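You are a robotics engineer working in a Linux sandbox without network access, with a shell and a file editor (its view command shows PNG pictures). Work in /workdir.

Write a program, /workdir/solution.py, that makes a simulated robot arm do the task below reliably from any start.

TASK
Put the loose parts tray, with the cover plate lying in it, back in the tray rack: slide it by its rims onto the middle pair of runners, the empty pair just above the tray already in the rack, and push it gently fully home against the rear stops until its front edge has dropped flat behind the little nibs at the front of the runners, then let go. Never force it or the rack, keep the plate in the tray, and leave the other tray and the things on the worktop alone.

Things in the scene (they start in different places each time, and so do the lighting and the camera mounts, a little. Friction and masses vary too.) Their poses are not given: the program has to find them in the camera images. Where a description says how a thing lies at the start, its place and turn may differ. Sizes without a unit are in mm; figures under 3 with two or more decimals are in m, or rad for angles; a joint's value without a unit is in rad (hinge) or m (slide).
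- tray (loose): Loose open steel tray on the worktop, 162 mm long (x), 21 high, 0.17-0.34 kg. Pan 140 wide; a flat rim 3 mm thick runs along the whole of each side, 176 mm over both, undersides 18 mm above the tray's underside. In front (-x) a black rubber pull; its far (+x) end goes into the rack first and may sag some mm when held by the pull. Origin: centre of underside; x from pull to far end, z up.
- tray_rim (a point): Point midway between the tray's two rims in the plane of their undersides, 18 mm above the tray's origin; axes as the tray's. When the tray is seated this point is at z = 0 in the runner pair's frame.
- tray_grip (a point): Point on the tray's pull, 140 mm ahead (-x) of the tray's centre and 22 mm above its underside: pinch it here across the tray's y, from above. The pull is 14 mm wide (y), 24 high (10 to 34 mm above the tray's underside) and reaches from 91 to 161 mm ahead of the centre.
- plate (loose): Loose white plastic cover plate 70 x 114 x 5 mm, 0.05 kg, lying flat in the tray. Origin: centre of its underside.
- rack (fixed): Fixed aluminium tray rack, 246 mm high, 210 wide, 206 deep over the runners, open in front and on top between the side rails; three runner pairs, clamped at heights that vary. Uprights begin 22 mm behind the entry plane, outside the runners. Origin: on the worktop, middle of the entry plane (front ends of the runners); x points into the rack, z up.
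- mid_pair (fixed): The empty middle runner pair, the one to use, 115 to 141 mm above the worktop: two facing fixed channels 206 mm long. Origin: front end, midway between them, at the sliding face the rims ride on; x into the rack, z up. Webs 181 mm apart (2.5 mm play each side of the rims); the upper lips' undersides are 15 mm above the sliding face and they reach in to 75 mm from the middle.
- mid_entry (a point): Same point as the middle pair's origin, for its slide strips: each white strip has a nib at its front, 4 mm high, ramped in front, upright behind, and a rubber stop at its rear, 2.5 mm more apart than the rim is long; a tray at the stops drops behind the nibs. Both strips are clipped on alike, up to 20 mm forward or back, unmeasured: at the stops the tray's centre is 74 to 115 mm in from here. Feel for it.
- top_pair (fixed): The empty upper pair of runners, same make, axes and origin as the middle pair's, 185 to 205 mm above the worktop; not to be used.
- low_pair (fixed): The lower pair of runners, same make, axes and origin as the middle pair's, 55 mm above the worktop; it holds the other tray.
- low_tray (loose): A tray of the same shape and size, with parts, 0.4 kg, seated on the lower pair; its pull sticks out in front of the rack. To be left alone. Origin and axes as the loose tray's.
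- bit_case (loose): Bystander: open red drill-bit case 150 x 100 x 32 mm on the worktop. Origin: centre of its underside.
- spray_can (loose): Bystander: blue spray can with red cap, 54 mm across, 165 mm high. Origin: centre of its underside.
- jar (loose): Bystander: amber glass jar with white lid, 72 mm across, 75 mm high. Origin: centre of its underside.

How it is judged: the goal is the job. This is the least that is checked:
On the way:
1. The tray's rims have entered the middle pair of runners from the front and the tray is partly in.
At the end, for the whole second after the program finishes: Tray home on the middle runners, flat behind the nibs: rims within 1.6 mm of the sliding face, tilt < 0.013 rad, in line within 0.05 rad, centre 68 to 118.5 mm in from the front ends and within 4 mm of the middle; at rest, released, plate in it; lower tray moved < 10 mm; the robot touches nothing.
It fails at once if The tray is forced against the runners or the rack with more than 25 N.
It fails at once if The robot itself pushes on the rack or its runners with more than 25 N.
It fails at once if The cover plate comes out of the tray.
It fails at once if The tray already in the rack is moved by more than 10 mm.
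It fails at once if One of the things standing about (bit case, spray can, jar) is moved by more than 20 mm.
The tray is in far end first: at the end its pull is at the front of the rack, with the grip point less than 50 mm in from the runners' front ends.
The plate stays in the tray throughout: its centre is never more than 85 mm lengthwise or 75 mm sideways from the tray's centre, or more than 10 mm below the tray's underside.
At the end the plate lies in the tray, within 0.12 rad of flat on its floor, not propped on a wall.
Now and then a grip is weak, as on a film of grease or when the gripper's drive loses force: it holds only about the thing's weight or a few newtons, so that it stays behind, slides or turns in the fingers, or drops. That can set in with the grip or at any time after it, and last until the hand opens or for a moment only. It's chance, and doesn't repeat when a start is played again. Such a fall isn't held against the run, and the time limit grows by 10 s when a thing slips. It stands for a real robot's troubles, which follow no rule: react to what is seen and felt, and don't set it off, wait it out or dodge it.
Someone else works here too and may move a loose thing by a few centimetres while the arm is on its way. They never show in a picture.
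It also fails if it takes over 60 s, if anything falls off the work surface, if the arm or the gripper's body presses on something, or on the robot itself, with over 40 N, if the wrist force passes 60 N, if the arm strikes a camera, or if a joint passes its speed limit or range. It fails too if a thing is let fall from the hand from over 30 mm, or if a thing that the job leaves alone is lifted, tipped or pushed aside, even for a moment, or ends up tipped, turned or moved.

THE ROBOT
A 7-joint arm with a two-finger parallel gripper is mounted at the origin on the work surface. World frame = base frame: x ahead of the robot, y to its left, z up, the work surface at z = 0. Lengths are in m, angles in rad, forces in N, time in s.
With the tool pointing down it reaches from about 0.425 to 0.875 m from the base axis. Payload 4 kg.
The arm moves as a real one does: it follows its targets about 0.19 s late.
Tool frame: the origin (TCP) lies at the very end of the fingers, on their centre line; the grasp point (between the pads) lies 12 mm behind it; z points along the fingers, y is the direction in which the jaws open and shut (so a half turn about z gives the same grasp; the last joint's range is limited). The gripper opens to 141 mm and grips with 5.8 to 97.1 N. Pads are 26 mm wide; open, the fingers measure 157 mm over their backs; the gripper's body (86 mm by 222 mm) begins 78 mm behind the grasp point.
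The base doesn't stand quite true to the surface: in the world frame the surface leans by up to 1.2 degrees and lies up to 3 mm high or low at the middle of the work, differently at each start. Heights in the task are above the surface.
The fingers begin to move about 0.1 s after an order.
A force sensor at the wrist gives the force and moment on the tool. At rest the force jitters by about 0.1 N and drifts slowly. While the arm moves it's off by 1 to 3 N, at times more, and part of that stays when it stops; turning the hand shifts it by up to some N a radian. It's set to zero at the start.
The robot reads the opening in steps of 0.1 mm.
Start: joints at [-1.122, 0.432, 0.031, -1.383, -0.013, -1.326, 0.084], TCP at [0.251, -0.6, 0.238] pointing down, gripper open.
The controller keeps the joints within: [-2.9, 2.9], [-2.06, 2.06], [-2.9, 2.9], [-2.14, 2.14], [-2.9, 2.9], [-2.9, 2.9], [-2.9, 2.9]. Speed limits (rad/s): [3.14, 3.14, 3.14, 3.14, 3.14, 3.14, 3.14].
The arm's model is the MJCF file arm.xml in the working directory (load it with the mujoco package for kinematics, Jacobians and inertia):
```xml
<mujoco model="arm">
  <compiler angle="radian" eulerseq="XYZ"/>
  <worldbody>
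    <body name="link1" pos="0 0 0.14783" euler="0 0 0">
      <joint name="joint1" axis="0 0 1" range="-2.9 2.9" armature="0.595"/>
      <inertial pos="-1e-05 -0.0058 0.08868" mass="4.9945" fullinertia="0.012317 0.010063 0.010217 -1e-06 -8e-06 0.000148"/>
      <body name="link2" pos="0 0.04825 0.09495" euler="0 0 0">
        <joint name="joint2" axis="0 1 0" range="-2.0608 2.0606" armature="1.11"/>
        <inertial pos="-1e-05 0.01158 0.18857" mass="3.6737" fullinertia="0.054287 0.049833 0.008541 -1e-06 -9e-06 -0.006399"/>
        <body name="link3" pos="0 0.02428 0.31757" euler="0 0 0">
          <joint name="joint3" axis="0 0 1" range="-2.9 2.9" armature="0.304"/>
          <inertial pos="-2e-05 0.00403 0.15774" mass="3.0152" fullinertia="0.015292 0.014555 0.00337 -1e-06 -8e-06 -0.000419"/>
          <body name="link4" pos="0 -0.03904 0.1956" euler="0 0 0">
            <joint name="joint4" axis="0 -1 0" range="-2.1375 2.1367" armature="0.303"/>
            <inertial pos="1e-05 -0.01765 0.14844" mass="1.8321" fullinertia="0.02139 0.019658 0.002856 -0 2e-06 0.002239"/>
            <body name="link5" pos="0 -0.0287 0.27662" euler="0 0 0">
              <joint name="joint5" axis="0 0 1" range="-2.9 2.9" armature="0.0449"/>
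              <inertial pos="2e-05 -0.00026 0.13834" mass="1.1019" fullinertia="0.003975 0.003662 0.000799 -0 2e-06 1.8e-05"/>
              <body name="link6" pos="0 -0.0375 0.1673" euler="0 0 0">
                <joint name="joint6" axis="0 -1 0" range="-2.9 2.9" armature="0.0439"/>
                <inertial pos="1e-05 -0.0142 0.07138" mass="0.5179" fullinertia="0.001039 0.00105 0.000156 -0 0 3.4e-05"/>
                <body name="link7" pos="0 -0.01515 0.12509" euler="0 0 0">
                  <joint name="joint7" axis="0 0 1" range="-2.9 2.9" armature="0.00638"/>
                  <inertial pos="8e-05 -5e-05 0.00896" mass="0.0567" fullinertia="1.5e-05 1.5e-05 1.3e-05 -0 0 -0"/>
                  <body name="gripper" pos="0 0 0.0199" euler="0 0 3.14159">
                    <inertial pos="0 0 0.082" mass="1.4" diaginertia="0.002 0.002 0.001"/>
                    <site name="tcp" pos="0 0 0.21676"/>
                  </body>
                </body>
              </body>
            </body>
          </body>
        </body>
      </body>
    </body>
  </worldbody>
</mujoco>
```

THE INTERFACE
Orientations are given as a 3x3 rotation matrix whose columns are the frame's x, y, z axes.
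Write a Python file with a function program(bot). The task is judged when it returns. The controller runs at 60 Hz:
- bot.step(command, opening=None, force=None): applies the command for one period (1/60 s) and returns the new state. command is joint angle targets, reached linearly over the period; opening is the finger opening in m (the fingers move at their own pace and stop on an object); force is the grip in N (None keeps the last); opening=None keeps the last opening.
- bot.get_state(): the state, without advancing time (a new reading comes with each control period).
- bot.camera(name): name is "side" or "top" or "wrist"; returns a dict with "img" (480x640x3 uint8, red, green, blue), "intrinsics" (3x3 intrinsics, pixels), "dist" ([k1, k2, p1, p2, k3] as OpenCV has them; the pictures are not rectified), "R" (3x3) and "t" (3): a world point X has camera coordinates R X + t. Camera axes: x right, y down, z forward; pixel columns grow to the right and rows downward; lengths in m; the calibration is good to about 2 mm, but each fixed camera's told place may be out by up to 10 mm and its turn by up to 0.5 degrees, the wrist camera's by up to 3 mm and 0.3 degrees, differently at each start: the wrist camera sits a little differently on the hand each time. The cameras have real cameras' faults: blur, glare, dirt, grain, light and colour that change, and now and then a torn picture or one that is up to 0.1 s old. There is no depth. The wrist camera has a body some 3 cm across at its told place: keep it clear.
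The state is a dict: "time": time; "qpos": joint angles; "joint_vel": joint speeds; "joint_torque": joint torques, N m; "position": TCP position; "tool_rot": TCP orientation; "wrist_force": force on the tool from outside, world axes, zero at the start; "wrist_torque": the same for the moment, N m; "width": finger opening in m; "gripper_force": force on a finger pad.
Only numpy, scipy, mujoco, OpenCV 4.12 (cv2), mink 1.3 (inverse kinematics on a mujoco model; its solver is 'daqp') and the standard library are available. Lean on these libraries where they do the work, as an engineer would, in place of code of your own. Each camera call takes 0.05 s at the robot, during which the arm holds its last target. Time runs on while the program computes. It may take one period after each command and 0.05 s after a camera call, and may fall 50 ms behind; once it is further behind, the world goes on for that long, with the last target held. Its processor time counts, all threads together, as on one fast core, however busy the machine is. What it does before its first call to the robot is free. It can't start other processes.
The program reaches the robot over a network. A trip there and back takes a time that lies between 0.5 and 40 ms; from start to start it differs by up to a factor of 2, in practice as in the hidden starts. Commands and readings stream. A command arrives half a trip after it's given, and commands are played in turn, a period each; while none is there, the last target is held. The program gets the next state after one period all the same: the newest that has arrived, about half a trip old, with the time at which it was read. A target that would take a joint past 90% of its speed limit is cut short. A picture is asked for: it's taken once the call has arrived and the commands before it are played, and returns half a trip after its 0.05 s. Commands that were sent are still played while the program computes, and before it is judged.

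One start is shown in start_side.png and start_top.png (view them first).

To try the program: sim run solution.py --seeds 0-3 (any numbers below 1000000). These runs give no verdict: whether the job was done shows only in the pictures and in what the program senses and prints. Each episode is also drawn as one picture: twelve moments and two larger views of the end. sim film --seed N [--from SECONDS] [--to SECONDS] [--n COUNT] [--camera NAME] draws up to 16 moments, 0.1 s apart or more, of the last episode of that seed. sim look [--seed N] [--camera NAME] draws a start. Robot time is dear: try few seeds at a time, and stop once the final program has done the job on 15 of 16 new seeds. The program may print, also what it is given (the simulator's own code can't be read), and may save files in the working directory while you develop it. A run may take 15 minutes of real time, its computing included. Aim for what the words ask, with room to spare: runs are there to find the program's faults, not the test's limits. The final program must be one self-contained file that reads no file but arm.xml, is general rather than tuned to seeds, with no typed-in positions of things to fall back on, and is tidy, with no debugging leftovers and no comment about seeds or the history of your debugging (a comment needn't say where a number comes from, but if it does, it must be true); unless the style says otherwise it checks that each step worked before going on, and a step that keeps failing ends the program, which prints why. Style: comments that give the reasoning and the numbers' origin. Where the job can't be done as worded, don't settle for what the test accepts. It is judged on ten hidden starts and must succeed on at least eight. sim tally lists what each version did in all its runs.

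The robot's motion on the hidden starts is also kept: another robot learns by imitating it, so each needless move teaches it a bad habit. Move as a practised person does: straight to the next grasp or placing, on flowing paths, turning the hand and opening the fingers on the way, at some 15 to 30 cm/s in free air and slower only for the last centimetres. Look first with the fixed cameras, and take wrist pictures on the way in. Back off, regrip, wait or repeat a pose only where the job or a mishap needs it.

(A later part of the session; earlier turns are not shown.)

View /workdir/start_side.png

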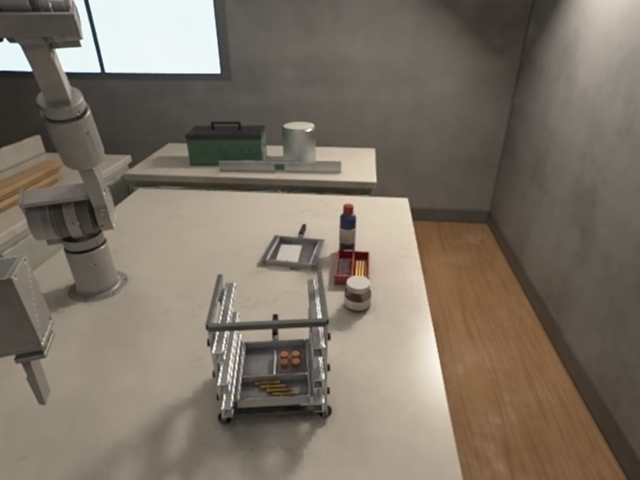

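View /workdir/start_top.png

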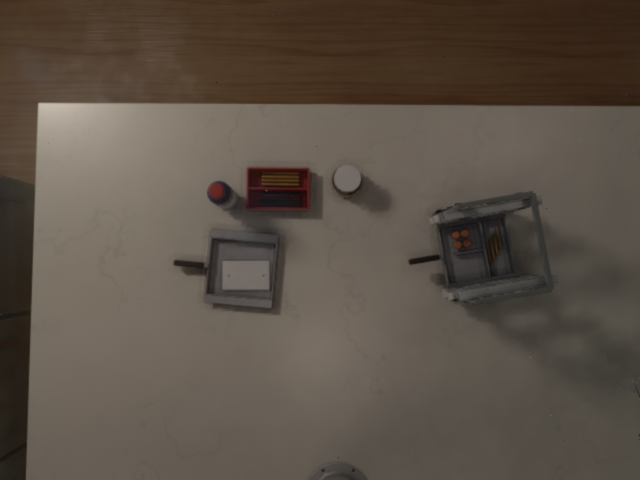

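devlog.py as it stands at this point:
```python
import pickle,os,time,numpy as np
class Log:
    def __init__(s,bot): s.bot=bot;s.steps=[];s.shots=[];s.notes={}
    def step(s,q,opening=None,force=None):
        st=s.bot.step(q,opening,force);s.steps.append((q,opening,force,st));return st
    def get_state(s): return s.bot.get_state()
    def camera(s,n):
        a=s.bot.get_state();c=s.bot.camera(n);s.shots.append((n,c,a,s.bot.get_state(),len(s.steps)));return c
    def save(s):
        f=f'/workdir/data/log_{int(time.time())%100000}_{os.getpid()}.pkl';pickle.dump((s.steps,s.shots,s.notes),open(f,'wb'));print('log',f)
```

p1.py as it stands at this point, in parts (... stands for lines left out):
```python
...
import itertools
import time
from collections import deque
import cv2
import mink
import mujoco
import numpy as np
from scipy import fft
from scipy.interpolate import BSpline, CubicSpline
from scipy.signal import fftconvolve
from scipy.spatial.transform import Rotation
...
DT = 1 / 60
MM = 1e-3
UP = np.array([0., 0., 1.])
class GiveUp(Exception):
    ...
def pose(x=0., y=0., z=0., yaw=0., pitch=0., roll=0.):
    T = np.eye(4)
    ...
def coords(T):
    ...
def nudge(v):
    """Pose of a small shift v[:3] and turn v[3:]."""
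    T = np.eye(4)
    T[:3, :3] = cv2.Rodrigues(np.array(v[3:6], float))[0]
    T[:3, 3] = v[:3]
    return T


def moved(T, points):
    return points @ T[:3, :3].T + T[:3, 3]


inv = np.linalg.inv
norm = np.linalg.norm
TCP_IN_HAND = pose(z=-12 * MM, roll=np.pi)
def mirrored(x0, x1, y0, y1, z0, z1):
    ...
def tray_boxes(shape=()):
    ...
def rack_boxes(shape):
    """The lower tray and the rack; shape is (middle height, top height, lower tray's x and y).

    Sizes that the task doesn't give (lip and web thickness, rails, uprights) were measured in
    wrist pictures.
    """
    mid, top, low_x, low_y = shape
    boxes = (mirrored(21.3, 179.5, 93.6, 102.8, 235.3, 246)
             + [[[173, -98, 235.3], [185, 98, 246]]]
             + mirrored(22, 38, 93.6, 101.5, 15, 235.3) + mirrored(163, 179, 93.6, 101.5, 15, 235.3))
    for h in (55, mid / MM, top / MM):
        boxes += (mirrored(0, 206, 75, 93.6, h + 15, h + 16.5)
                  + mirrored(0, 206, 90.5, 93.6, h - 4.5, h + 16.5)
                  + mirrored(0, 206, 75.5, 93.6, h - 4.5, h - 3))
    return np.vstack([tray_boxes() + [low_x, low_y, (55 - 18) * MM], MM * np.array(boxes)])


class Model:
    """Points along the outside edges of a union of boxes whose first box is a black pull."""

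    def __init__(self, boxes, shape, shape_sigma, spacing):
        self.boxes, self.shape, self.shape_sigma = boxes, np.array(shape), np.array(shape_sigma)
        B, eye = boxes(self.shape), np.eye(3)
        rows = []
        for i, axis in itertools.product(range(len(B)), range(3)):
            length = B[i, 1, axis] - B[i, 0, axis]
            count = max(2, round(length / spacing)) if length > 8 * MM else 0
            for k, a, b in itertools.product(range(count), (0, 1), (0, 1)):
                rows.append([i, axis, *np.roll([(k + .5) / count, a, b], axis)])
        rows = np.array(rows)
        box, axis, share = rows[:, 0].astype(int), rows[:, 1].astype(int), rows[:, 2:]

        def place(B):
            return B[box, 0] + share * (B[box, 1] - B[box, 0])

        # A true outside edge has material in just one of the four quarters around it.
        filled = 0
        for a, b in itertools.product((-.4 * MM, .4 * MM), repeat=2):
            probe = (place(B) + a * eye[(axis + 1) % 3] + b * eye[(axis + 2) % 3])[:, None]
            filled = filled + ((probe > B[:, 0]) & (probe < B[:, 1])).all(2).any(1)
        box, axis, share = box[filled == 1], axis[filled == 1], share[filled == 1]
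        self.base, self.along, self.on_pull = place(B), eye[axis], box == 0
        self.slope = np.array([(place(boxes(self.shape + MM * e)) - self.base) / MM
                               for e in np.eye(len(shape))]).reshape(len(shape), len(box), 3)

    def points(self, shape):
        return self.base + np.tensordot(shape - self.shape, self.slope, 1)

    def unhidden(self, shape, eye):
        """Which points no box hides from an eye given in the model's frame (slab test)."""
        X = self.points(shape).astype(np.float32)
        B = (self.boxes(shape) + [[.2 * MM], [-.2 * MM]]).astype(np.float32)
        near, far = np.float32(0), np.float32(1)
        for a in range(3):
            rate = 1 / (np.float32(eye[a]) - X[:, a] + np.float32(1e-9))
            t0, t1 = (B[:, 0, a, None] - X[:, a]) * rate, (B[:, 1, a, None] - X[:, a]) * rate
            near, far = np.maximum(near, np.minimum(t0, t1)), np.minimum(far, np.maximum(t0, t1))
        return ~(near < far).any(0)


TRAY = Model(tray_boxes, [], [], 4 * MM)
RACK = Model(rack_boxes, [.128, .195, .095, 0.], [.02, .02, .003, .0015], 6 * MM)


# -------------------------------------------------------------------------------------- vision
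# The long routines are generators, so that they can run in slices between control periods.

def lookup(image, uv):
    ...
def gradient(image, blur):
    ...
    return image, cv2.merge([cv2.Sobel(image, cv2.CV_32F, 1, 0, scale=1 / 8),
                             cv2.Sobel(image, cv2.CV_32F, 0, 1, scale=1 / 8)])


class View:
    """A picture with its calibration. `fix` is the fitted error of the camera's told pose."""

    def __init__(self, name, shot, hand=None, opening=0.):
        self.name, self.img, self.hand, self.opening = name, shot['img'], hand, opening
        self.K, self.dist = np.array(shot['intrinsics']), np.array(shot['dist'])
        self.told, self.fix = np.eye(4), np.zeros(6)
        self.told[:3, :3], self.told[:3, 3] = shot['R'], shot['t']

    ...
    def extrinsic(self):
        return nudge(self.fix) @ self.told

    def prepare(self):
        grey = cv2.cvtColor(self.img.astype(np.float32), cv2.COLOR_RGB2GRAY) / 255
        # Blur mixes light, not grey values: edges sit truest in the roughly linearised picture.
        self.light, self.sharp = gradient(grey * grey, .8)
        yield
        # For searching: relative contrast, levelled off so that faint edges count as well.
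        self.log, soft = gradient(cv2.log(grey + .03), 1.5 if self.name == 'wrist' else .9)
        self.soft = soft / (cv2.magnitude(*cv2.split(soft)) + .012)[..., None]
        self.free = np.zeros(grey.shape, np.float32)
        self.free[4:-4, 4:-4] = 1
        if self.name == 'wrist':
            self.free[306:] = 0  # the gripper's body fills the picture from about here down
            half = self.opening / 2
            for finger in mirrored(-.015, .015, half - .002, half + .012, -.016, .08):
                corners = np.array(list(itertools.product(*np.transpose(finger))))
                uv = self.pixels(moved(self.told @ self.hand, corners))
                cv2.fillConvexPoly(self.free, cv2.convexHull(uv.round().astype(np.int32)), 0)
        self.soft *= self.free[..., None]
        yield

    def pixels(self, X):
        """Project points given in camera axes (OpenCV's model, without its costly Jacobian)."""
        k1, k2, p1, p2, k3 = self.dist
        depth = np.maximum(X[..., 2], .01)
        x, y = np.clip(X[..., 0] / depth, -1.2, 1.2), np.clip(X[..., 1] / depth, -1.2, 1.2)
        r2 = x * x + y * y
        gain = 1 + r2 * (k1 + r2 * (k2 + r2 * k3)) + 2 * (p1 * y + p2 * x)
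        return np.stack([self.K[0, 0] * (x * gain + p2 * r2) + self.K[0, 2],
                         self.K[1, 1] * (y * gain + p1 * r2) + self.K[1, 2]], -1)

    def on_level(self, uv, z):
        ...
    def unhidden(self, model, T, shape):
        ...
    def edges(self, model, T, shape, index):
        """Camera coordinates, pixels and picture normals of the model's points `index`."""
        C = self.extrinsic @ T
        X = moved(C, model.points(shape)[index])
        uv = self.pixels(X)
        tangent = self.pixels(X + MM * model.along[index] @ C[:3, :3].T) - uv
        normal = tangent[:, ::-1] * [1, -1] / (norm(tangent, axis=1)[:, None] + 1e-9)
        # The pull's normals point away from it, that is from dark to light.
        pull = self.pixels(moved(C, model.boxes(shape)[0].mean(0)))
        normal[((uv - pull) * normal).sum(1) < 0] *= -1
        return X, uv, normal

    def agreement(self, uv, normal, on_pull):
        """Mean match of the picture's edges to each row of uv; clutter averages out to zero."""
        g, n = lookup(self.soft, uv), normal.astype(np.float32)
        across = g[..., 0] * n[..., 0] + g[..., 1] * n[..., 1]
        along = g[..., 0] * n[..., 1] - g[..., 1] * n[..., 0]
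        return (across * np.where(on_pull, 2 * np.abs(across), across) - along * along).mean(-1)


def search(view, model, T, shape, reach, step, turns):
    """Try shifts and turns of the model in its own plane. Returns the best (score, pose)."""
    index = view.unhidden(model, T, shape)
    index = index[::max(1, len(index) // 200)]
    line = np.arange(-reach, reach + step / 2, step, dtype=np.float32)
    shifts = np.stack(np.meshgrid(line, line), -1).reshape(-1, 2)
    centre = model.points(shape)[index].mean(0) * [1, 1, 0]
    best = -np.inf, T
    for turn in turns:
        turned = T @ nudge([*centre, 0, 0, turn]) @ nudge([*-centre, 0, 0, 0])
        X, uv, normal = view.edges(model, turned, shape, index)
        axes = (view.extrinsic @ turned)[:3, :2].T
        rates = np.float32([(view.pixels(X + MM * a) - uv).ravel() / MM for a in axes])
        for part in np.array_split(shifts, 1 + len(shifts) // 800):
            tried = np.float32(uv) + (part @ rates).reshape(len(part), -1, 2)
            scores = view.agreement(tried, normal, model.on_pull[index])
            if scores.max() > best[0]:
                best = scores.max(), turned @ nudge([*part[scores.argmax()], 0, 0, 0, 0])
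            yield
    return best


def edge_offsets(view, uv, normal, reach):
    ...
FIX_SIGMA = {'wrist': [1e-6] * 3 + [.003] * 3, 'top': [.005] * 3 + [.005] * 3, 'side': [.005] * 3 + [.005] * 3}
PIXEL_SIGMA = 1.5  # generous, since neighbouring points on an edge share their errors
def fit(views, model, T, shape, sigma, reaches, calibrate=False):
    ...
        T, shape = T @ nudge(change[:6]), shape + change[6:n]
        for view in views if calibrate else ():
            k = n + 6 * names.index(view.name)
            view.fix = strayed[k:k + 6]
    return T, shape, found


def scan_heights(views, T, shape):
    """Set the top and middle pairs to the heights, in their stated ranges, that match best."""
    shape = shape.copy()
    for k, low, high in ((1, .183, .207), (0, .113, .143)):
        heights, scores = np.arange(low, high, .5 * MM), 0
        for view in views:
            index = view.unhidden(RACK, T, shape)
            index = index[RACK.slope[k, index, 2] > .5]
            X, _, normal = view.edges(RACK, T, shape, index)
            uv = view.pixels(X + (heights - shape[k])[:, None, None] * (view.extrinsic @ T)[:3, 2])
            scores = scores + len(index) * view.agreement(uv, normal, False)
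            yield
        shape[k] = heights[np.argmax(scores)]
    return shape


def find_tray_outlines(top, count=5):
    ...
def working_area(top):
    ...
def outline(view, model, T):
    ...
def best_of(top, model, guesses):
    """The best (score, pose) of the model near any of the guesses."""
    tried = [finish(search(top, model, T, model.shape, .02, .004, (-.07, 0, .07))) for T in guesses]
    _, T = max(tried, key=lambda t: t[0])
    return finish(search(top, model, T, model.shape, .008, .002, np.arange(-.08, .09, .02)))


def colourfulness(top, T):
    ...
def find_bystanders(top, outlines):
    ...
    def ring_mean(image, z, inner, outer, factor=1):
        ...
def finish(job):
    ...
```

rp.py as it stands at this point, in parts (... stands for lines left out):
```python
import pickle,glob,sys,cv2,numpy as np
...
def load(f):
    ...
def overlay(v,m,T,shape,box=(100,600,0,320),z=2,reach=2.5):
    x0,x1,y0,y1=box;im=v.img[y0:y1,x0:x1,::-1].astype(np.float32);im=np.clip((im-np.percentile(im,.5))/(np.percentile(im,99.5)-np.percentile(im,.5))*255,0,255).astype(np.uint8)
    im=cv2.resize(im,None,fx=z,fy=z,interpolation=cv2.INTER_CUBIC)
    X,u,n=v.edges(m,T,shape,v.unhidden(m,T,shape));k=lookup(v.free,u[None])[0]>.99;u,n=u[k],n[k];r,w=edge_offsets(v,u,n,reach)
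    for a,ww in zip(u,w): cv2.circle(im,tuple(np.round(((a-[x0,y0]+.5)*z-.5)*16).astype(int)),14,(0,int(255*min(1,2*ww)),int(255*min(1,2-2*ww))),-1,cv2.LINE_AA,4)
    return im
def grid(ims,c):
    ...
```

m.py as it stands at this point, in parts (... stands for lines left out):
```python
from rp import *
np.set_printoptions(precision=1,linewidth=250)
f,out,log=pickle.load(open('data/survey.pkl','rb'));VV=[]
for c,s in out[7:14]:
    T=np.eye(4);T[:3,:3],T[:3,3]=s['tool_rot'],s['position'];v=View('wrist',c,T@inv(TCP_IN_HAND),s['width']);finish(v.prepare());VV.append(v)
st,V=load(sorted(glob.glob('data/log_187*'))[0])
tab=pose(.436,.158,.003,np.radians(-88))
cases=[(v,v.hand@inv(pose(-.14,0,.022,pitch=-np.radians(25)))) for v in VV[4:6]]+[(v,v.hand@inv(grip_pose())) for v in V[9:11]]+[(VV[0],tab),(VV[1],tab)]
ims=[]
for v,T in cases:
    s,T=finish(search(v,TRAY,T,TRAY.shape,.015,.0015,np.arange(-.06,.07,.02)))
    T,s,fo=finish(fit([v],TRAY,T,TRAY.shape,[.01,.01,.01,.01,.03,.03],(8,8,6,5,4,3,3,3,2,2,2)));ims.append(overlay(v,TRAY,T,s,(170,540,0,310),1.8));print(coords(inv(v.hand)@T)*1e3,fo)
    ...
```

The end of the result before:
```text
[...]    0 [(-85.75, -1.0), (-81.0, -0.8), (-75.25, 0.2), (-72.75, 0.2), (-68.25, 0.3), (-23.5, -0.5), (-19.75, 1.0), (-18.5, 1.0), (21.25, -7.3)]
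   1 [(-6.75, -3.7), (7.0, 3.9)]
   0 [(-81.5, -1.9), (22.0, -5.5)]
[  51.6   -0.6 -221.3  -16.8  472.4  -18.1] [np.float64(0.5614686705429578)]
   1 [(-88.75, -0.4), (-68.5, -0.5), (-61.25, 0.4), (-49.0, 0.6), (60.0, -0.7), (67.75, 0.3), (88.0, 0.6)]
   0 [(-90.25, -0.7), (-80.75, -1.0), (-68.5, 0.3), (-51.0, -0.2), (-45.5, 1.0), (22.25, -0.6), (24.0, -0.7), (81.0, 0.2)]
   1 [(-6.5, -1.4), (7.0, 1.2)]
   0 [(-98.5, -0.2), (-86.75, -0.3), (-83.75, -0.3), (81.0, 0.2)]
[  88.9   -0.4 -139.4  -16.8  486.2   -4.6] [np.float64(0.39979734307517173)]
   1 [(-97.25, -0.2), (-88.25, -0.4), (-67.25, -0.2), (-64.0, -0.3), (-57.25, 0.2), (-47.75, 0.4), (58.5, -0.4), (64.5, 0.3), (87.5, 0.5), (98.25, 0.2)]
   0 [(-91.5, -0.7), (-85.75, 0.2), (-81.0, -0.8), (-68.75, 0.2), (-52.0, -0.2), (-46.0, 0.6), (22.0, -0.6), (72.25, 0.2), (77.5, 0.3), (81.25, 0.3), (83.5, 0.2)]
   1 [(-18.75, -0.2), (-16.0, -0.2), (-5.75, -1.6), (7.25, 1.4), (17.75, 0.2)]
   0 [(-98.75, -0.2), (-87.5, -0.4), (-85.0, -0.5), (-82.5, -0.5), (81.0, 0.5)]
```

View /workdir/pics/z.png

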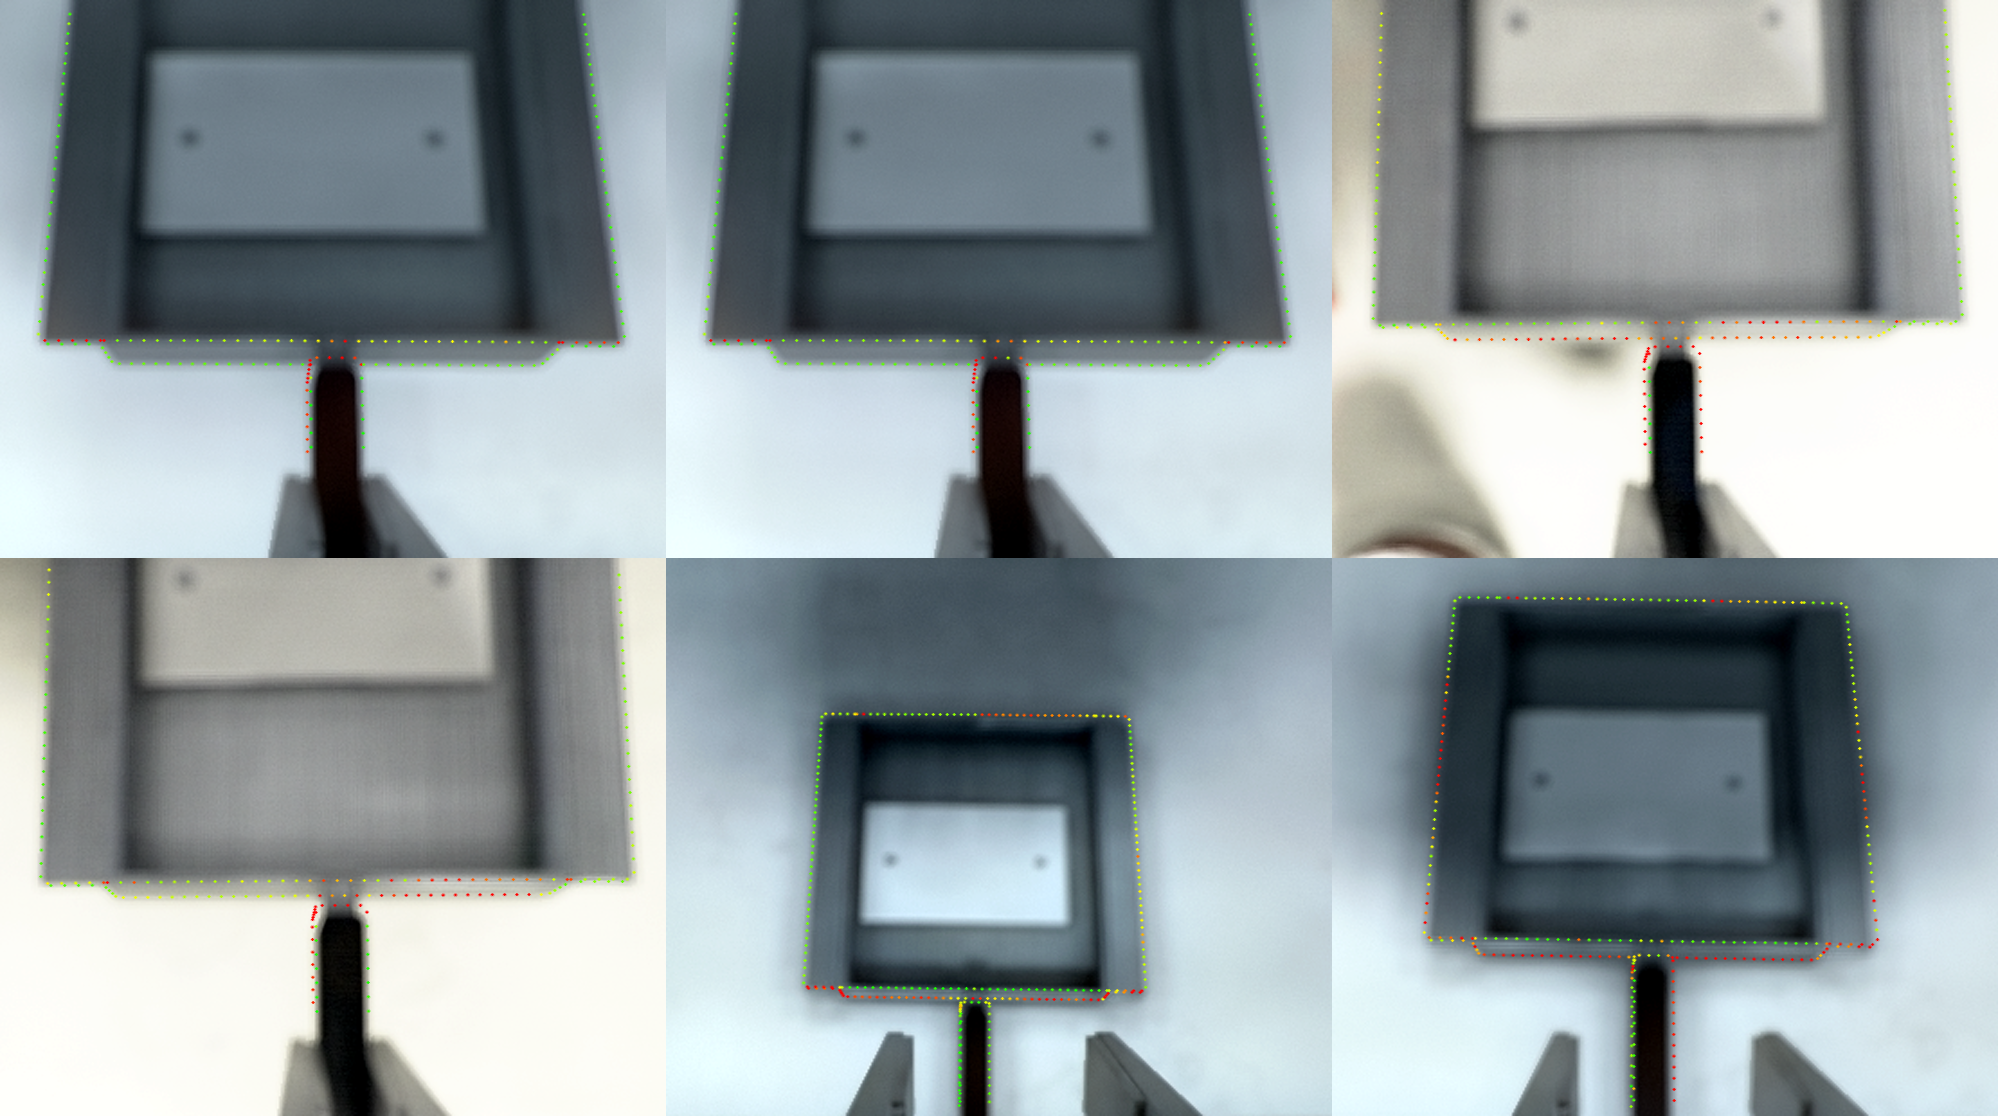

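```bash
cd /workdir; python - <<'E'
s=open('p1.py').read()
s=s.replace('''    """Points along the outside edges of a union of boxes whose first box is a black pull."""

    def __init__(self, boxes, shape, shape_sigma, spacing):''','''    """Points along the outside edges of a union of boxes whose first box is a black pull.

    `shade` adds lines that border a dark patch around the model's origin. For these and for
    the pull's edges the dark side is known, which tells them from the edges of cast shadows.
    """

    def __init__(self, boxes, shape, shape_sigma, spacing, shade=()):''')
a=s.index("        self.base, self.along, self.on_pull"); b=s.index("    def points(self")
s=s[:a]+'''        self.base, self.along, self.polar = place(B), eye[axis], box == 0
        self.solid_count = len(box)
        for a, b in MM * np.array(shade):
            line = np.linspace(a, b, round(norm(b - a) / spacing))
            self.base = np.vstack([self.base, line])
            self.along = np.vstack([self.along, np.tile((b - a) / norm(b - a), (len(line), 1))])
            self.polar = np.r_[self.polar, np.ones(len(line), bool)]
        self.dark = np.zeros_like(self.base)
        self.dark[:len(box)] = B[0].mean(0)
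        self.slope = np.zeros((len(shape), len(self.base), 3))
        for k, e in enumerate(np.eye(len(shape))):
            self.slope[k, :len(box)] = (place(boxes(self.shape + MM * e)) - place(B)) / MM

'''+s[b:]
s=s.replace("        return ~(near < far).any(0)","        return ~(near < far).any(0) | (np.arange(len(X)) >= self.solid_count)")
s=s.replace("TRAY = Model(tray_boxes, [], [], 4 * MM)","""# The pan's floor looks dark where it meets the walls (places measured in wrist pictures).
TRAY = Model(tray_boxes, [], [], 4 * MM, shade=[[[-70, y, 5], [75, y, 5]] for y in (-68.5, 68.5)]
             + [[[x, -62, z], [x, 62, z]] for x, z in ((-80, 21), (79.5, 5))])""")
s=s.replace('''        # The pull's normals point away from it, that is from dark to light.
        pull = self.pixels(moved(C, model.boxes(shape)[0].mean(0)))
        normal[((uv - pull) * normal).sum(1) < 0] *= -1''','''        # Where the dark side is known, the normal points from dark to light.
        normal[((uv - self.pixels(moved(C, model.dark[index]))) * normal).sum(1) < 0] *= -1''')
s=s.replace("model.on_pull","model.polar").replace("normal, on_pull","normal, polar").replace("np.where(on_pull, 2 *","np.where(polar, 1.5 *")
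a=s.index("def search("); b=s.index("def scan_heights")
s=s[:a]+'''def span(reach, step):
    return np.arange(-reach, reach + step / 2, step)


def search(view, model, T, shape, shifts, turns, axis=2, pivot=None):
    """Try the model turned about one of its axes, and shifted along the two others.

    shifts holds the values to try for each of those two. Returns the best (score, pose).
    """
    plane = [a for a in range(3) if a != axis]
    shifts = np.float32(list(itertools.product(*shifts)))
    best = -np.inf, T
    for k, turn in enumerate(turns):
        if pivot is None:
            pivot = model.base.mean(0)
        turned = T @ about(pivot, np.r_[0, 0, 0, turn * np.eye(3)[axis]])
        if k % 12 == 0:
            index = view.unhidden(model, turned, shape)
            index = index[::max(1, len(index) // 200)]
        X, uv, normal = view.edges(model, turned, shape, index)
        axes = (view.extrinsic @ turned)[:3, plane].T
        rates = np.float32([(view.pixels(X + MM * a) - uv).ravel() / MM for a in axes])
        for part in np.array_split(shifts, 1 + len(shifts) // 600):
            tried = np.float32(uv) + (part @ rates).reshape(len(part), -1, 2)
            scores = view.agreement(tried, normal, model.polar[index])
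            if scores.max() > best[0]:
                best = scores.max(), turned @ pose(*np.insert(part[scores.argmax()], axis, 0))
            yield
    return best


def edge_offsets(view, uv, normal, polar, reach):
    """For each point: pixels along the normal to the picture's edge, and that edge's contrast."""
    steps = np.arange(-reach - 1, reach + 1.01, .5)
    g = lookup(view.sharp, uv[:, None] + steps[:, None] * normal[:, None])
    signed = g[..., 0] * normal[:, :1] + g[..., 1] * normal[:, 1:]
    slope = np.where(polar[:, None], np.maximum(signed, 0), np.abs(signed))
    mid = slope[:, 1:-1]
    peaks = mid * (mid > slope[:, 2:]) * (mid >= slope[:, :-2]) * np.exp(-(steps[1:-1] / reach) ** 2)
    k, rows = peaks.argmax(1) + 1, np.arange(len(uv))
    before, top, after = slope[rows, k - 1], slope[rows, k], slope[rows, k + 1]
    offset = steps[k] + .25 * (after - before) / (np.abs(2 * top - after - before) + 1e-9)
    light = lookup(view.light, (uv + steps[k, None] * normal)[None])[0]
    return offset, signed[rows, k] / (light + .005) * (peaks.max(1) > 0)


# Expected errors of the told camera poses (the task's bounds, halved). A shift of the wrist
# camera is held at zero: it moves the rack and the held tray alike, and so does no harm.
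FIX_SIGMA = {'wrist': [1e-6] * 3 + [.003] * 3, 'top': [.005] * 3 + [.005] * 3, 'side': [.005] * 3 + [.005] * 3}
PIXEL_SIGMA = 1.5  # generous, since neighbouring points on an edge share their errors
AGE_SIGMA = .004
BLEED_SIGMA = .5


def fit(views, model, T, shape, sigma, reaches, calibrate=False, pivot=np.zeros(3)):
    """Gauss-Newton fit of the model's edges to the views' edges, one pass per entry of reaches.

    sigma says how far the pose may stray from T, in its own axes and turning about pivot. With
    calibrate, the cameras' `fix` is fitted as well. Returns pose, shape and, per view, the
    share of edges found.
    """
    names = sorted({v.name for v in views}) if calibrate else []
    n = 6 + len(shape)
    sigma = np.r_[sigma, model.shape_sigma, [s for name in names for s in FIX_SIGMA[name]], [AGE_SIGMA] * len(views), BLEED_SIGMA]
    strayed = np.r_[np.zeros(n), [f for name in names for f in next(v.fix for v in views if v.name == name)], np.zeros(len(views) + 1)]
    seen = {}
    for turn, reach in enumerate(reaches):
        H, b, found = np.diag(sigma ** -2), -strayed / sigma ** 2, []
        for j, view in enumerate(views):
            if turn % 4 == 0:
                seen[view] = view.unhidden(model, T, shape)
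                yield
            X, uv, normal = view.edges(model, T, shape, seen[view])
            free = lookup(view.free, uv[None])[0] > .99
            if free.sum() < 20:
                found.append(0.)
                continue
            X, uv, normal, index = X[free], uv[free], normal[free], seen[view][free]
            offset, contrast = edge_offsets(view, uv, normal, model.polar[index], reach)
            bleed = -np.tanh(contrast / .15) * (view.name == 'wrist')
            offset = offset - bleed * strayed[-1]
            weight = contrast ** 2 / (contrast ** 2 + .04 ** 2) * np.clip(1 - (offset / reach) ** 2, 0, 1) ** 2
            found.append(weight.mean())
            # Pixels along the normal per metre that the point moves, in camera and model axes.
            in_camera = np.c_[normal, -(normal * X[:, :2]).sum(1) / X[:, 2]] * view.K[0, 0] / X[:, 2:]
            in_model = in_camera @ (view.extrinsic @ T)[:3, :3]
            J = np.zeros((len(X), len(sigma)))
            J[:, :3], J[:, 3:6] = in_model, np.cross(model.points(shape)[index] - pivot, in_model)
            J[:, 6:n] = (model.slope[:, index] * in_model).sum(2).T
            J[:, -1] = bleed
            J[:, j - len(views) - 1] = in_camera @ view.told[:3, :3] @ view.velocity
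            if calibrate:
                k = n + 6 * names.index(view.name)
                J[:, k:k + 6] = np.c_[in_camera, np.cross(X, in_camera)]
            H += J.T @ (J * weight[:, None]) / PIXEL_SIGMA ** 2
            b += J.T @ (weight * offset) / PIXEL_SIGMA ** 2
            yield
        change = np.linalg.solve(H, b)
        strayed = strayed + change
        T, shape = T @ about(pivot, change[:6]), shape + change[6:n]
        for j, view in enumerate(views):
            view.age += change[j - len(views) - 1]
            view.bleed = strayed[-1]
            if calibrate:
                k = n + 6 * names.index(view.name)
                view.fix = strayed[k:k + 6]
    return T, shape, found


'''+s[b:]
s=s.replace("def moved(",'''def about(pivot, v):
    """The same, with the turn taken about a pivot."""
    T = nudge(v)
    T[:3, 3] += pivot - T[:3, :3] @ pivot
    return T


def moved(''')
s=s.replace("opening=0.):","opening=0., velocity=np.zeros(3)):").replace("self.told, self.fix = np.eye(4), np.zeros(6)","self.told, self.fix, self.velocity, self.age = np.eye(4), np.zeros(6), velocity, 0.").replace("return nudge(self.fix) @ self.told","return nudge(self.fix) @ self.told @ nudge([*self.age * self.velocity, 0, 0, 0])")
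s=s.replace("model.shape, .02, .004, (-.07, 0, .07)","model.shape, [span(.02, .004)] * 2, (-.07, 0, .07)").replace("model.shape, .008, .002, np.arange(-.08, .09, .02)","model.shape, [span(.008, .002)] * 2, span(.08, .02)")
s=s.replace("gradient(grey * grey, .8)","gradient(grey * grey, BL if self.name == 'wrist' else .7)").replace("UP = ","BL = 1.\nUP = ")
open('p1.py','w').write(s)
s=open('rp.py').read()
s=s.replace("k=lookup(v.free,u[None])[0]>.99;u,n=u[k],n[k];r,w=edge_offsets(v,u,n,reach)","k=lookup(v.free,u[None])[0]>.99;u,n=u[k],n[k];r,c=edge_offsets(v,u,n,m.polar[v.unhidden(m,T,shape)][k],reach);w=c**2/(c**2+.04**2)*np.clip(1-(r/reach)**2,0,1)**2")
s=s.replace("v.hand0=","v.velocity=(b['position']-a['position'])/(b['time']-a['time']);v.hand0=")
open('rp.py','w').write(s)
E
cat > m.py <<'E'
import rp
from rp import *
ims=[]
for f,c in zip(sorted(glob.glob('data/log_187*')),[[452,-67,0,-1787],[569.7,-168.6,0,-1546.5],[429,-238.6,0,-1757]]):
  st,V=load(f);print(f);T0=pose(*np.array(c)*MM)
  W=[v for i,v in enumerate(V[3:7]) if not('18752' in f and i==1)];al=[]
  for v in W:
    sc,T=finish(search(v,RACK,T0,RACK.shape,[span(.033,.003)]*2,span(.04,.02)));al.append(coords(T));print('  ',round(sc,2),coords(T)[[0,1,3]]*1e3)
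  T0=pose(*np.median(al,0))
  for ages,bl,sub in ((.004,.5,W),(.02,.5,W),(.0001,.5,W),(.004,.001,W),(.004,.5,W[:2]),(.004,.5,W[-2:]),(.004,.5,W[::2]),(.004,.5,W[1::2])):
    rp.AGE_SIGMA=ages;rp.BLEED_SIGMA=bl
    for v in W: v.age=0;v.fix=np.zeros(6)
    sg=[.01,.01,.005,.012,.012,.03];pv=np.array([.1,0,0])
    T,s,fo=finish(fit(sub,RACK,T0,RACK.shape,sg,(6,5,4),pivot=pv))
    s=finish(scan_heights(sub,T,s));T,s,fo=finish(fit(sub,RACK,T,s,sg,(4,3,3),True,pv))
    s=finish(scan_heights(sub,T,s));T,s,fo=finish(fit(sub,RACK,T,s,sg,(3,3,2.5,2.5,2,2,2),True,pv))
    print(coords(T@pose(z=s[0]))*1e3,s*1e3,np.round(fo,2)*100,sub[0].fix[3:]*1e3,np.array([v.age for v in sub])*1e3,round(sub[0].bleed,2))
    if ages==.004 and bl==.5 and sub is W: ims+=[overlay(v,RACK,T,s,(140,520,0,310),1.75) for v in (W[0],W[-2],W[-1])]
  rp.AGE_SIGMA=.004;rp.BLEED_SIGMA=.5
  for v in V[9:11]:
    v.fix=np.zeros(6);v.velocity=np.zeros(3);g=grip_pose();pv=g[:3,3];t=time.time()
    sc,T=finish(search(v,TRAY,v.hand@inv(g),TRAY.shape,[span(.01,.002)]*2,np.arange(-.06,1,.025),1,pv));a=coords(g@inv(v.hand)@T@pose(*pv))*1e3-np.r_[pv*1e3,0,0,0]
    T,s,fo=finish(fit([v],TRAY,T,TRAY.shape,[.003,.002,.003,.003,.03,.005],(5,4,3,3,2.5,2.5),pivot=pv));print('hold',round(sc,2),a,coords(g@inv(v.hand)@T@pose(*pv))*1e3-np.r_[pv*1e3,0,0,0],round(fo[0],2),round(v.bleed,2),moved(g@inv(v.hand)@T,np.array([.081,0,0]))*1e3,time.time()-t)
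grid(ims,3)
E
OPENBLAS_NUM_THREADS=1 python m.py
```

View /workdir/pics/z.png

```text
data/log_18736_5410.pkl
   0.26 [  447.1   -66.  -1767. ]
   0.32 [  451.2   -60.7 -1767. ]
   0.27 [  454.1   -61.3 -1767. ]
   0.18 [  458.8   -50.1 -1787. ]
[  452.5   -63.    142.2 -1789.8     5.8     2.5] [138.4 200.   89.5  -1.1] [50. 46. 43. 36.] [ 3.4  0.6 -9.4] [ 6.7 11.3 12.7 10.8] -0.26
[  447.7   -72.1   144.7 -1783.2     6.3     0.8] [138.4 199.8  90.2  -1.1] [51. 46. 42. 39.] [ 2.8  0.6 -2.5] [44.3 55.8 55.5 50.1] -0.27
[  453.3   -61.9   141.5 -1793.1     5.8     3. ] [138.  199.9  90.1  -0.9] [50. 46. 43. 38.] [  2.5   0.4 -12.4] [-0.  -0.   0.1  0. ] -0.19
[  452.2   -63.6   141.8 -1789.9     5.7     2.5] [137.6 200.   89.8  -0.3] [50. 46. 42. 37.] [ 3.2  0.7 -9.7] [ 8.8 13.3 14.  10.1] -0.0
[  452.4   -62.1   122.  -1787.7     4.      0.3] [118.1 199.8  90.2   0.1] [48. 43.] [ 2.6  0.1 -6.7] [3.5 8.7] 0.01
[  453.4   -64.    141.9 -1782.9     3.2     1.2] [138.  199.8  91.9  -1. ] [45. 39.] [ 0.4  0.2 -1.5] [0.6 4.2] -0.22
[  452.7   -61.2   123.2 -1786.7     9.5     1. ] [118.9 199.8  91.1  -0.9] [48. 39.] [ 4.6  0.7 -6.6] [ 4.3 16. ] -0.1
[  454.3   -58.7   142.1 -1779.4     5.9     0.2] [138.6 199.8  98.2  -0.1] [46. 36.] [3.3 0.8 1.8] [-6.  13.2] -0.15
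hold 0.36 [ -1.9   0.   -6.    0.  -10.   -0. ] [ -3.2  -0.6  -5.1   3.9 -12.3  -3. ] 0.52 0.91 [78.1  0.2 -2.4] 0.19369792938232422
hold 0.38 [-2.1 -0.  -4.  -0.  15.  -0. ] [-3.3 -0.8 -3.6  4.5 -6.3 -3. ] 0.57 0.47 [77.9  0.2 -2.2] 0.1914982795715332
data/log_18738_5412.pkl
   0.3 [  572.8  -171.5 -1546.5]
   0.28 [  577.7  -171.5 -1566.5]
   0.25 [  570.9  -174.5 -1526.5]
   0.2 [  570.7  -168.5 -1526.5]
[  571.5  -166.5   138.7 -1540.5     2.1   -14.9] [135.7 202.2  93.7  -0.5] [48. 43. 46. 43.] [-0.8 -0.  -6.4] [ -8.9 -12.1 -14.  -11.8] 0.04
[  571.5  -165.2   138.5 -1537.1     1.9   -15.8] [135.7 202.2  93.8  -0.5] [48. 43. 46. 43.] [-1.3 -0.1 -3. ] [-13.6 -18.8 -20.8 -18.1] 0.05
[  571.5  -169.    139.3 -1546.8     3.5   -13. ] [135.6 202.2  93.9  -0.5] [47. 43. 46. 43.] [ -0.    0.3 -12.9] [-0. -0. -0. -0.] 0.05
[  571.4  -166.5   138.8 -1540.2     1.9   -15.2] [135.7 202.2  93.6  -0.4] [48. 44. 46. 42.] [-0.9 -0.1 -6.3] [ -9.2 -12.4 -14.4 -12.1] 0.0
[  571.2  -166.    140.  -1537.      8.5   -16.4] [136.6 202.2  94.2   0.3] [47. 44.] [ 0.9  0.2 -4.5] [ -8.2 -10.8] -0.16
[  571.9  -166.7   137.8 -1537.8     1.9   -15.2] [134.4 202.   93.3  -0.9] [46. 44.] [-0.4 -0.1 -2.6] [-12.3 -11.2] 0.33
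[  571.4  -165.7   138.8 -1539.4     3.8   -15.8] [135.7 202.1  93.7  -0.1] [48. 46.] [ 0.8 -0.  -5.8] [ -9.4 -14. ] 0.01
[  571.5  -165.7   138.4 -1537.8     3.4   -14.8] [135.7 202.5  94.1  -0.8] [44. 43.] [-1.3 -0.1 -3.4] [-17.1 -16.7] 0.08
hold 0.24 [ 4.1 -0.   5.9 -0.  15.   0. ] [ 3.3  1.1  8.1 -6.  30.5 -1.1] 0.26 -0.42 [83.5 -0.2  1.2] 0.12096619606018066
hold 0.36 [  3.9   0.   -0.7  -0.  165.    0. ] [  3.6   2.4   1.3  -1.2 175.9  -1.5] 0.52 0.65 [ 77.1   2.1 -37.5] 0.17695212364196777
data/log_18752_5413.pkl
   0.27 [  424.9  -243.9 -1757. ]
   0.24 [  426.2  -253.3 -1757. ]
   0.19 [  425.7  -256.3 -1757. ]
[  425.3  -250.5   126.8 -1754.     20.1    -1.3] [130.8 192.6  97.5  -1.1] [51. 42. 38.] [ 0.3  0.3 -3.8] [ -8.3 -14.9 -19.6] -0.79
[  426.   -248.3   126.3 -1750.5    19.9    -2.3] [130.8 192.6  97.4  -1.1] [52. 42. 39.] [ 0.2  0.1 -0.3] [-16.8 -26.4 -33.1] -0.78
[  424.8  -253.1   126.8 -1756.8    21.4    -0.1] [130.4 192.7  97.7  -1. ] [50. 42. 37.] [ 1.4  1.  -6.9] [-0. -0. -0.] -0.77
[  425.8  -249.7   126.  -1752.9    18.      3. ] [130.3 193.8  97.   -0.4] [48. 42. 36.] [ 1.2  0.3 -3.3] [ -9.1 -16.5 -18.5] -0.0
[  425.5  -249.8   127.  -1753.4    19.3    -1.2] [131.3 192.9  97.2  -1.1] [51. 42.] [ 0.6  0.1 -3.3] [-10.6 -18.5] -0.69
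[  424.6  -253.2   125.7 -1752.2    16.1    -5.8] [129.2 193.2  97.5   0.1] [43. 37.] [-0.2 -0.  -1.5] [-2.8 -2.4] -0.37
[  425.1  -250.9   127.  -1752.9    20.6    -1. ] [131.2 192.6  97.1  -1.1] [51. 39.] [-0.   0.  -3.2] [ -8.7 -21.6] -0.96
[  424.6  -253.7   126.6 -1751.6    15.7    -6.1] [130.1 193.5  97.6  -0.1] [43.] [-0.1  0.1 -0. ] [0.2] -0.32
hold 0.36 [  3.1   0.   -8.4  -0.  115.    0. ] [  2.   -0.5 -11.5  -6.3  86.4  -2.9] 0.55 0.27 [ 80.2  -2.  -30.7] 0.11119461059570312
hold 0.34 [  3.4   0.   -4.5  -0.  140.    0. ] [  2.8  -0.2  -6.7  -8.3 123.2  -4.7] 0.48 0.89 [ 79.2  -2.1 -34. ] 0.11443448066711426
```

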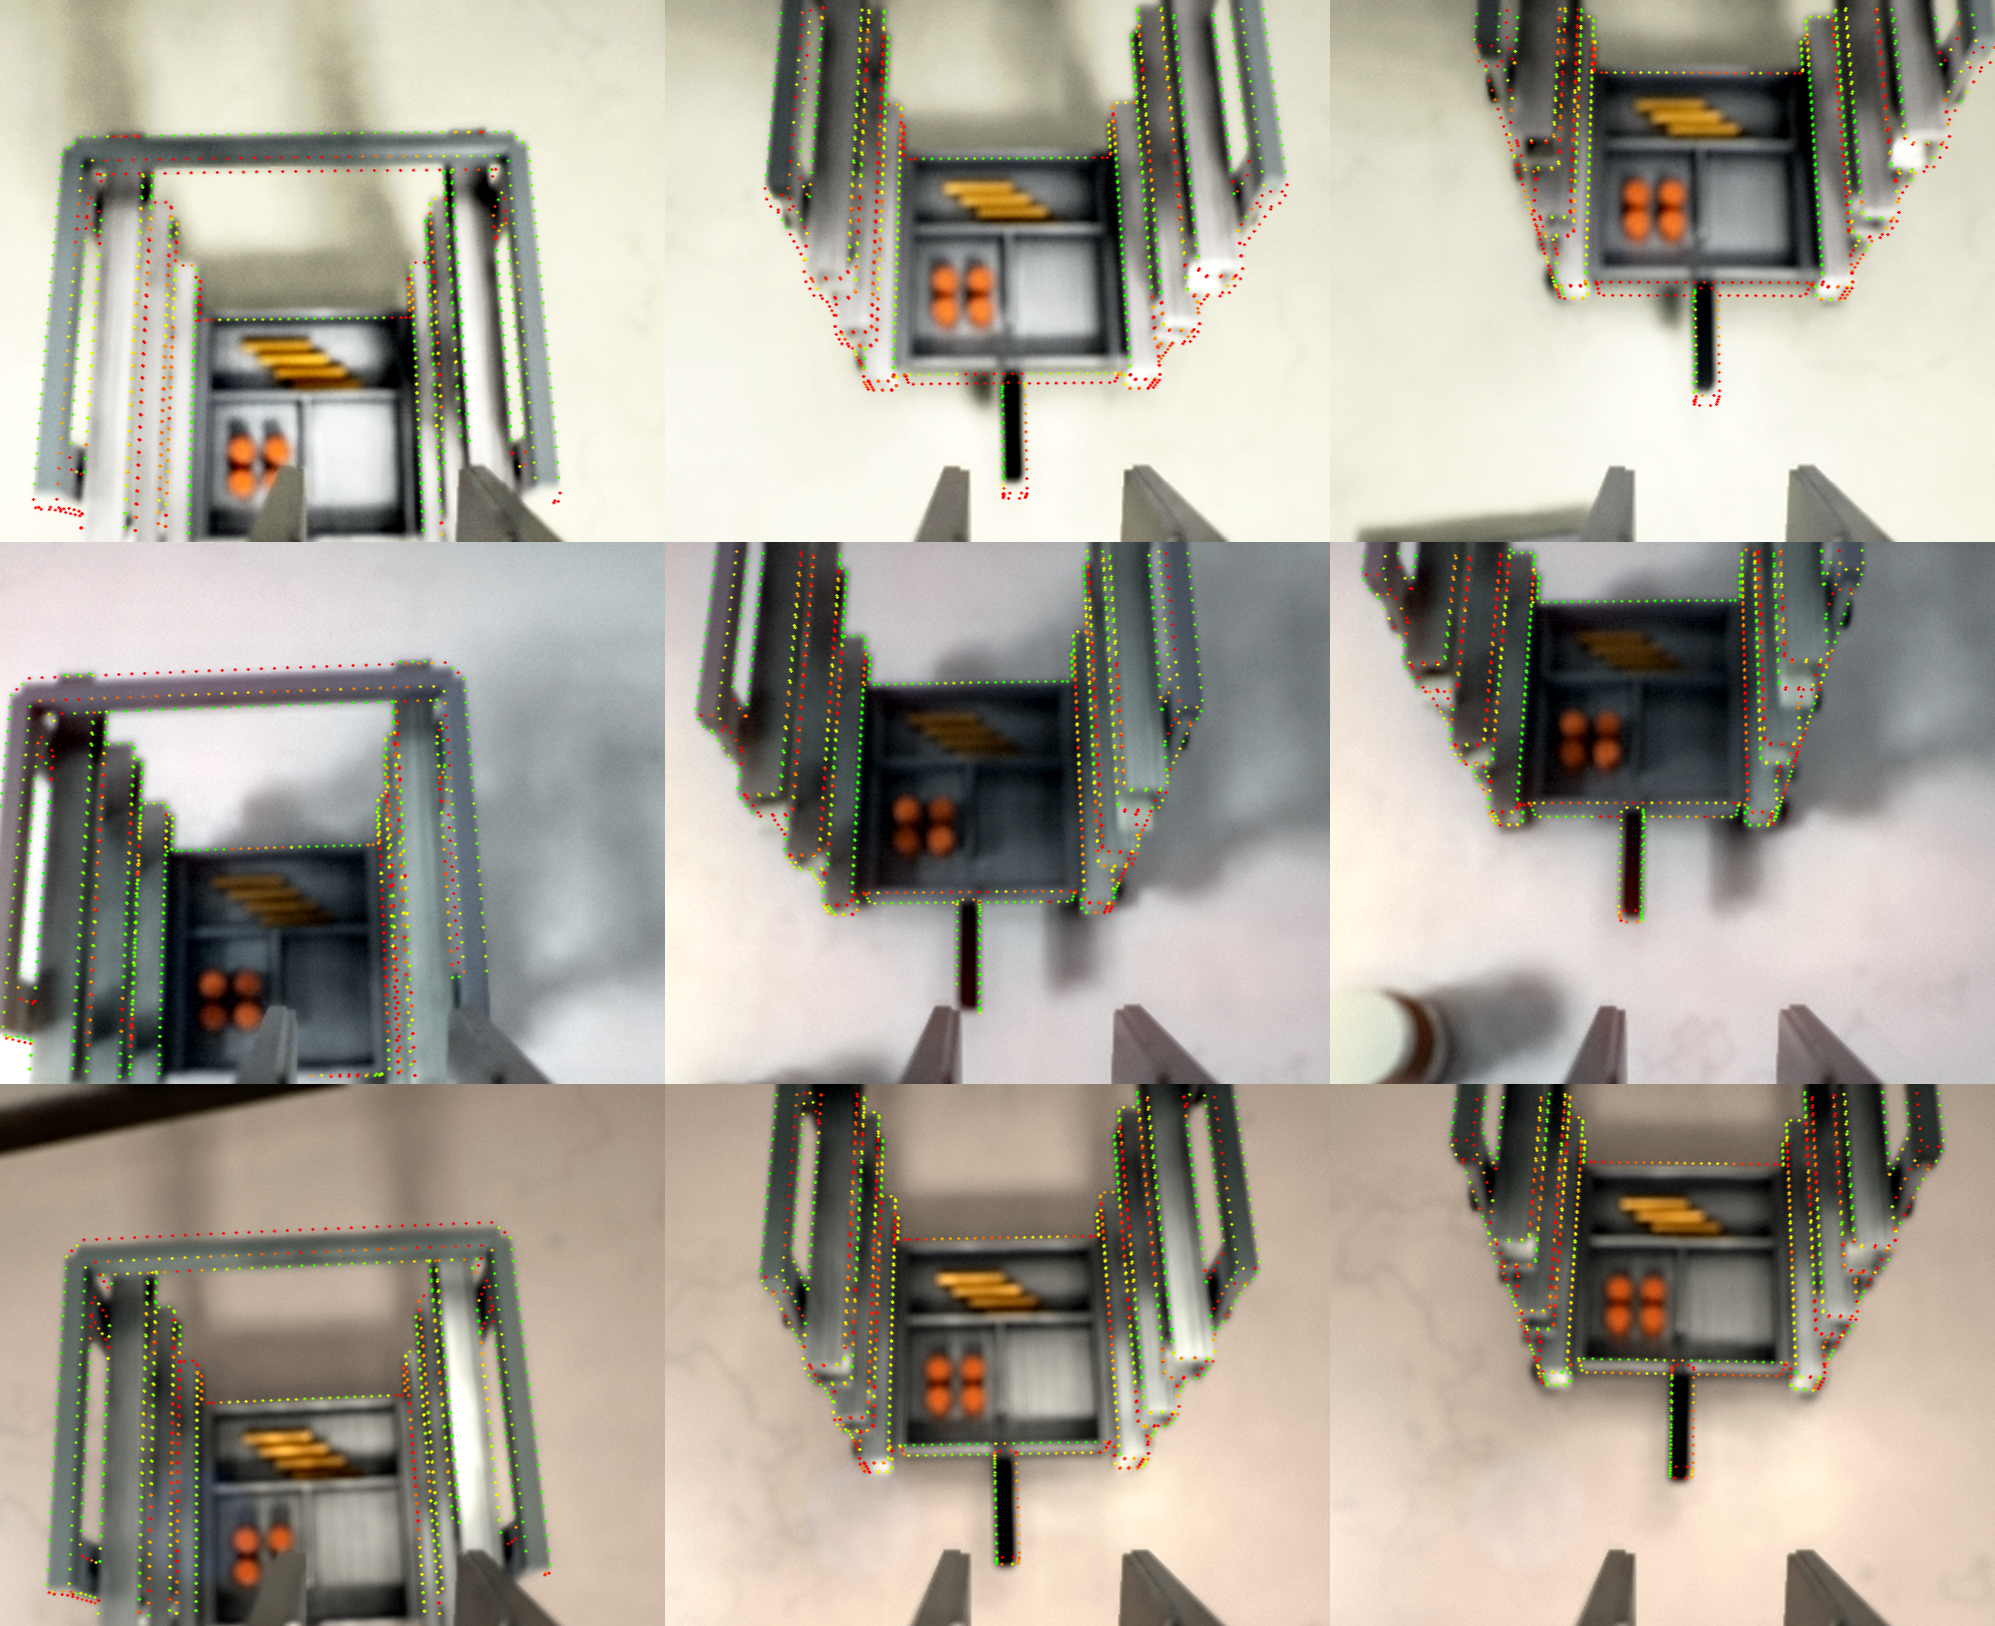

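```bash
cd /workdir; python - <<'E'
s=open('p1.py').read()
s=s.replace("opening=0., velocity=np.zeros(3)):","opening=0., flow=np.zeros(6)):").replace("self.told, self.fix, self.velocity, self.age = np.eye(4), np.zeros(6), velocity, 0.","self.told, self.fix, self.flow, self.age = np.eye(4), np.zeros(6), flow, 0.").replace(" @ nudge([*self.age * self.velocity, 0, 0, 0])","")
s=s.replace('''    def pixels(self, X):
''','''    def drift(self, X):
        """Velocity, in camera axes, with which a still point passes the moving camera."""
        return self.flow[:3] + X @ np.cross(self.flow[3:], np.eye(3))

    def pixels(self, X):
        """Where points given in camera axes show: the rows are exposed one after another."""
        if self.flow.any():
            row = self.K[1, 2] + self.K[1, 1] * X[..., 1:2] / np.maximum(X[..., 2:], .01)
            X = X + self.drift(X) * (ROW_TIME * (np.clip(row, 0, 480) - TOLD_ROW) - self.age)
        return self.lens(X)

    def lens(self, X):
''').replace("uv = self.pixels(moved(self.told @ self.hand, corners))","uv = self.lens(moved(self.told @ self.hand, corners))")
s=s.replace("in_camera @ view.told[:3, :3] @ view.velocity","-(in_camera * view.drift(X)).sum(1)").replace("BL = 1.","BL = 1.\nROW_TIME = .03 / 480\nTOLD_ROW = 240")
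open('p1.py','w').write(s)
s=open('rp.py').read()
s=s.replace("v.velocity=(b['position']-a['position'])/(b['time']-a['time']);","A=np.eye(4);A[:3,:3],A[:3,3]=a['tool_rot'],a['position'];D=mount@inv(v.hand)@A@inv(TCP_IN_HAND)@inv(mount);v.flow=np.r_[D[:3,3],cv2.Rodrigues(D[:3,:3])[0].ravel()]/(b['time']-a['time']);")
open('rp.py','w').write(s)
E
cat > caltail.py <<'E'

import sys; sys.path.insert(0,'/workdir')
from devlog import Log
def program(bot):
    b=Log(bot); j=Job(b); arm=j.arm; arm.wait(.2); arm.look('wrist'); arm.look('side'); j.survey(); R=j.rack; print(coords(R))
    P=lambda x,y,z=.31: coords(R@pose(x,y,z,pitch=-.49))
    arm.opening=.14
    arm.move(raised(arm.target,.1),P(.2,0,.35),P(-.03,0),speed=.3); arm.wait(.6); arm.look('wrist')
    def sweep(*c):
        r=timed([arm.target,*c],.3,1.); 
        for i,t in enumerate(r):
            arm.step(t)
            if i in (int(len(r)*.6),int(len(r)*.8)): arm.look('wrist')
        arm.wait(.6); arm.look('wrist')
    sweep(P(-.2,0)); sweep(P(0,0)); sweep(P(-.2,0));arm.move(P(-.08,-.1),speed=.3); sweep(P(-.08,.1)); sweep(P(-.08,-.1))
    b.save()
E
cat p1.py p2.py p3.py caltail.py > dev.py; sim run dev.py --seeds 1-2
```

```text
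seed 1: ran (14.54 s, 0.13 s of it while the program computed)
  peaks (forces smoothed over 0.04 s; joint_speed as a share of its limit): {'wrist_N': 3.1, 'joint_speed': 0.34}
  printed:
    [ 0.56183283 -0.15565023  0.         -1.53352986  0.          0.        ]
    log /workdir/data/log_19216_9579.pkl
seed 2: ran (14.28 s, 0.17 s of it while the program computed)
  peaks (forces smoothed over 0.04 s; joint_speed as a share of its limit): {'wrist_N': 3.16, 'joint_speed': 0.48}
  printed:
    [ 0.43220839 -0.25085501  0.         -1.74532925  0.          0.        ]
    log /workdir/data/log_19214_9580.pkl
seed 1 drawn, picture: /workdir/pics/film_14_1.png
seed 2 drawn, picture: /workdir/pics/film_14_2.png
2 run
```

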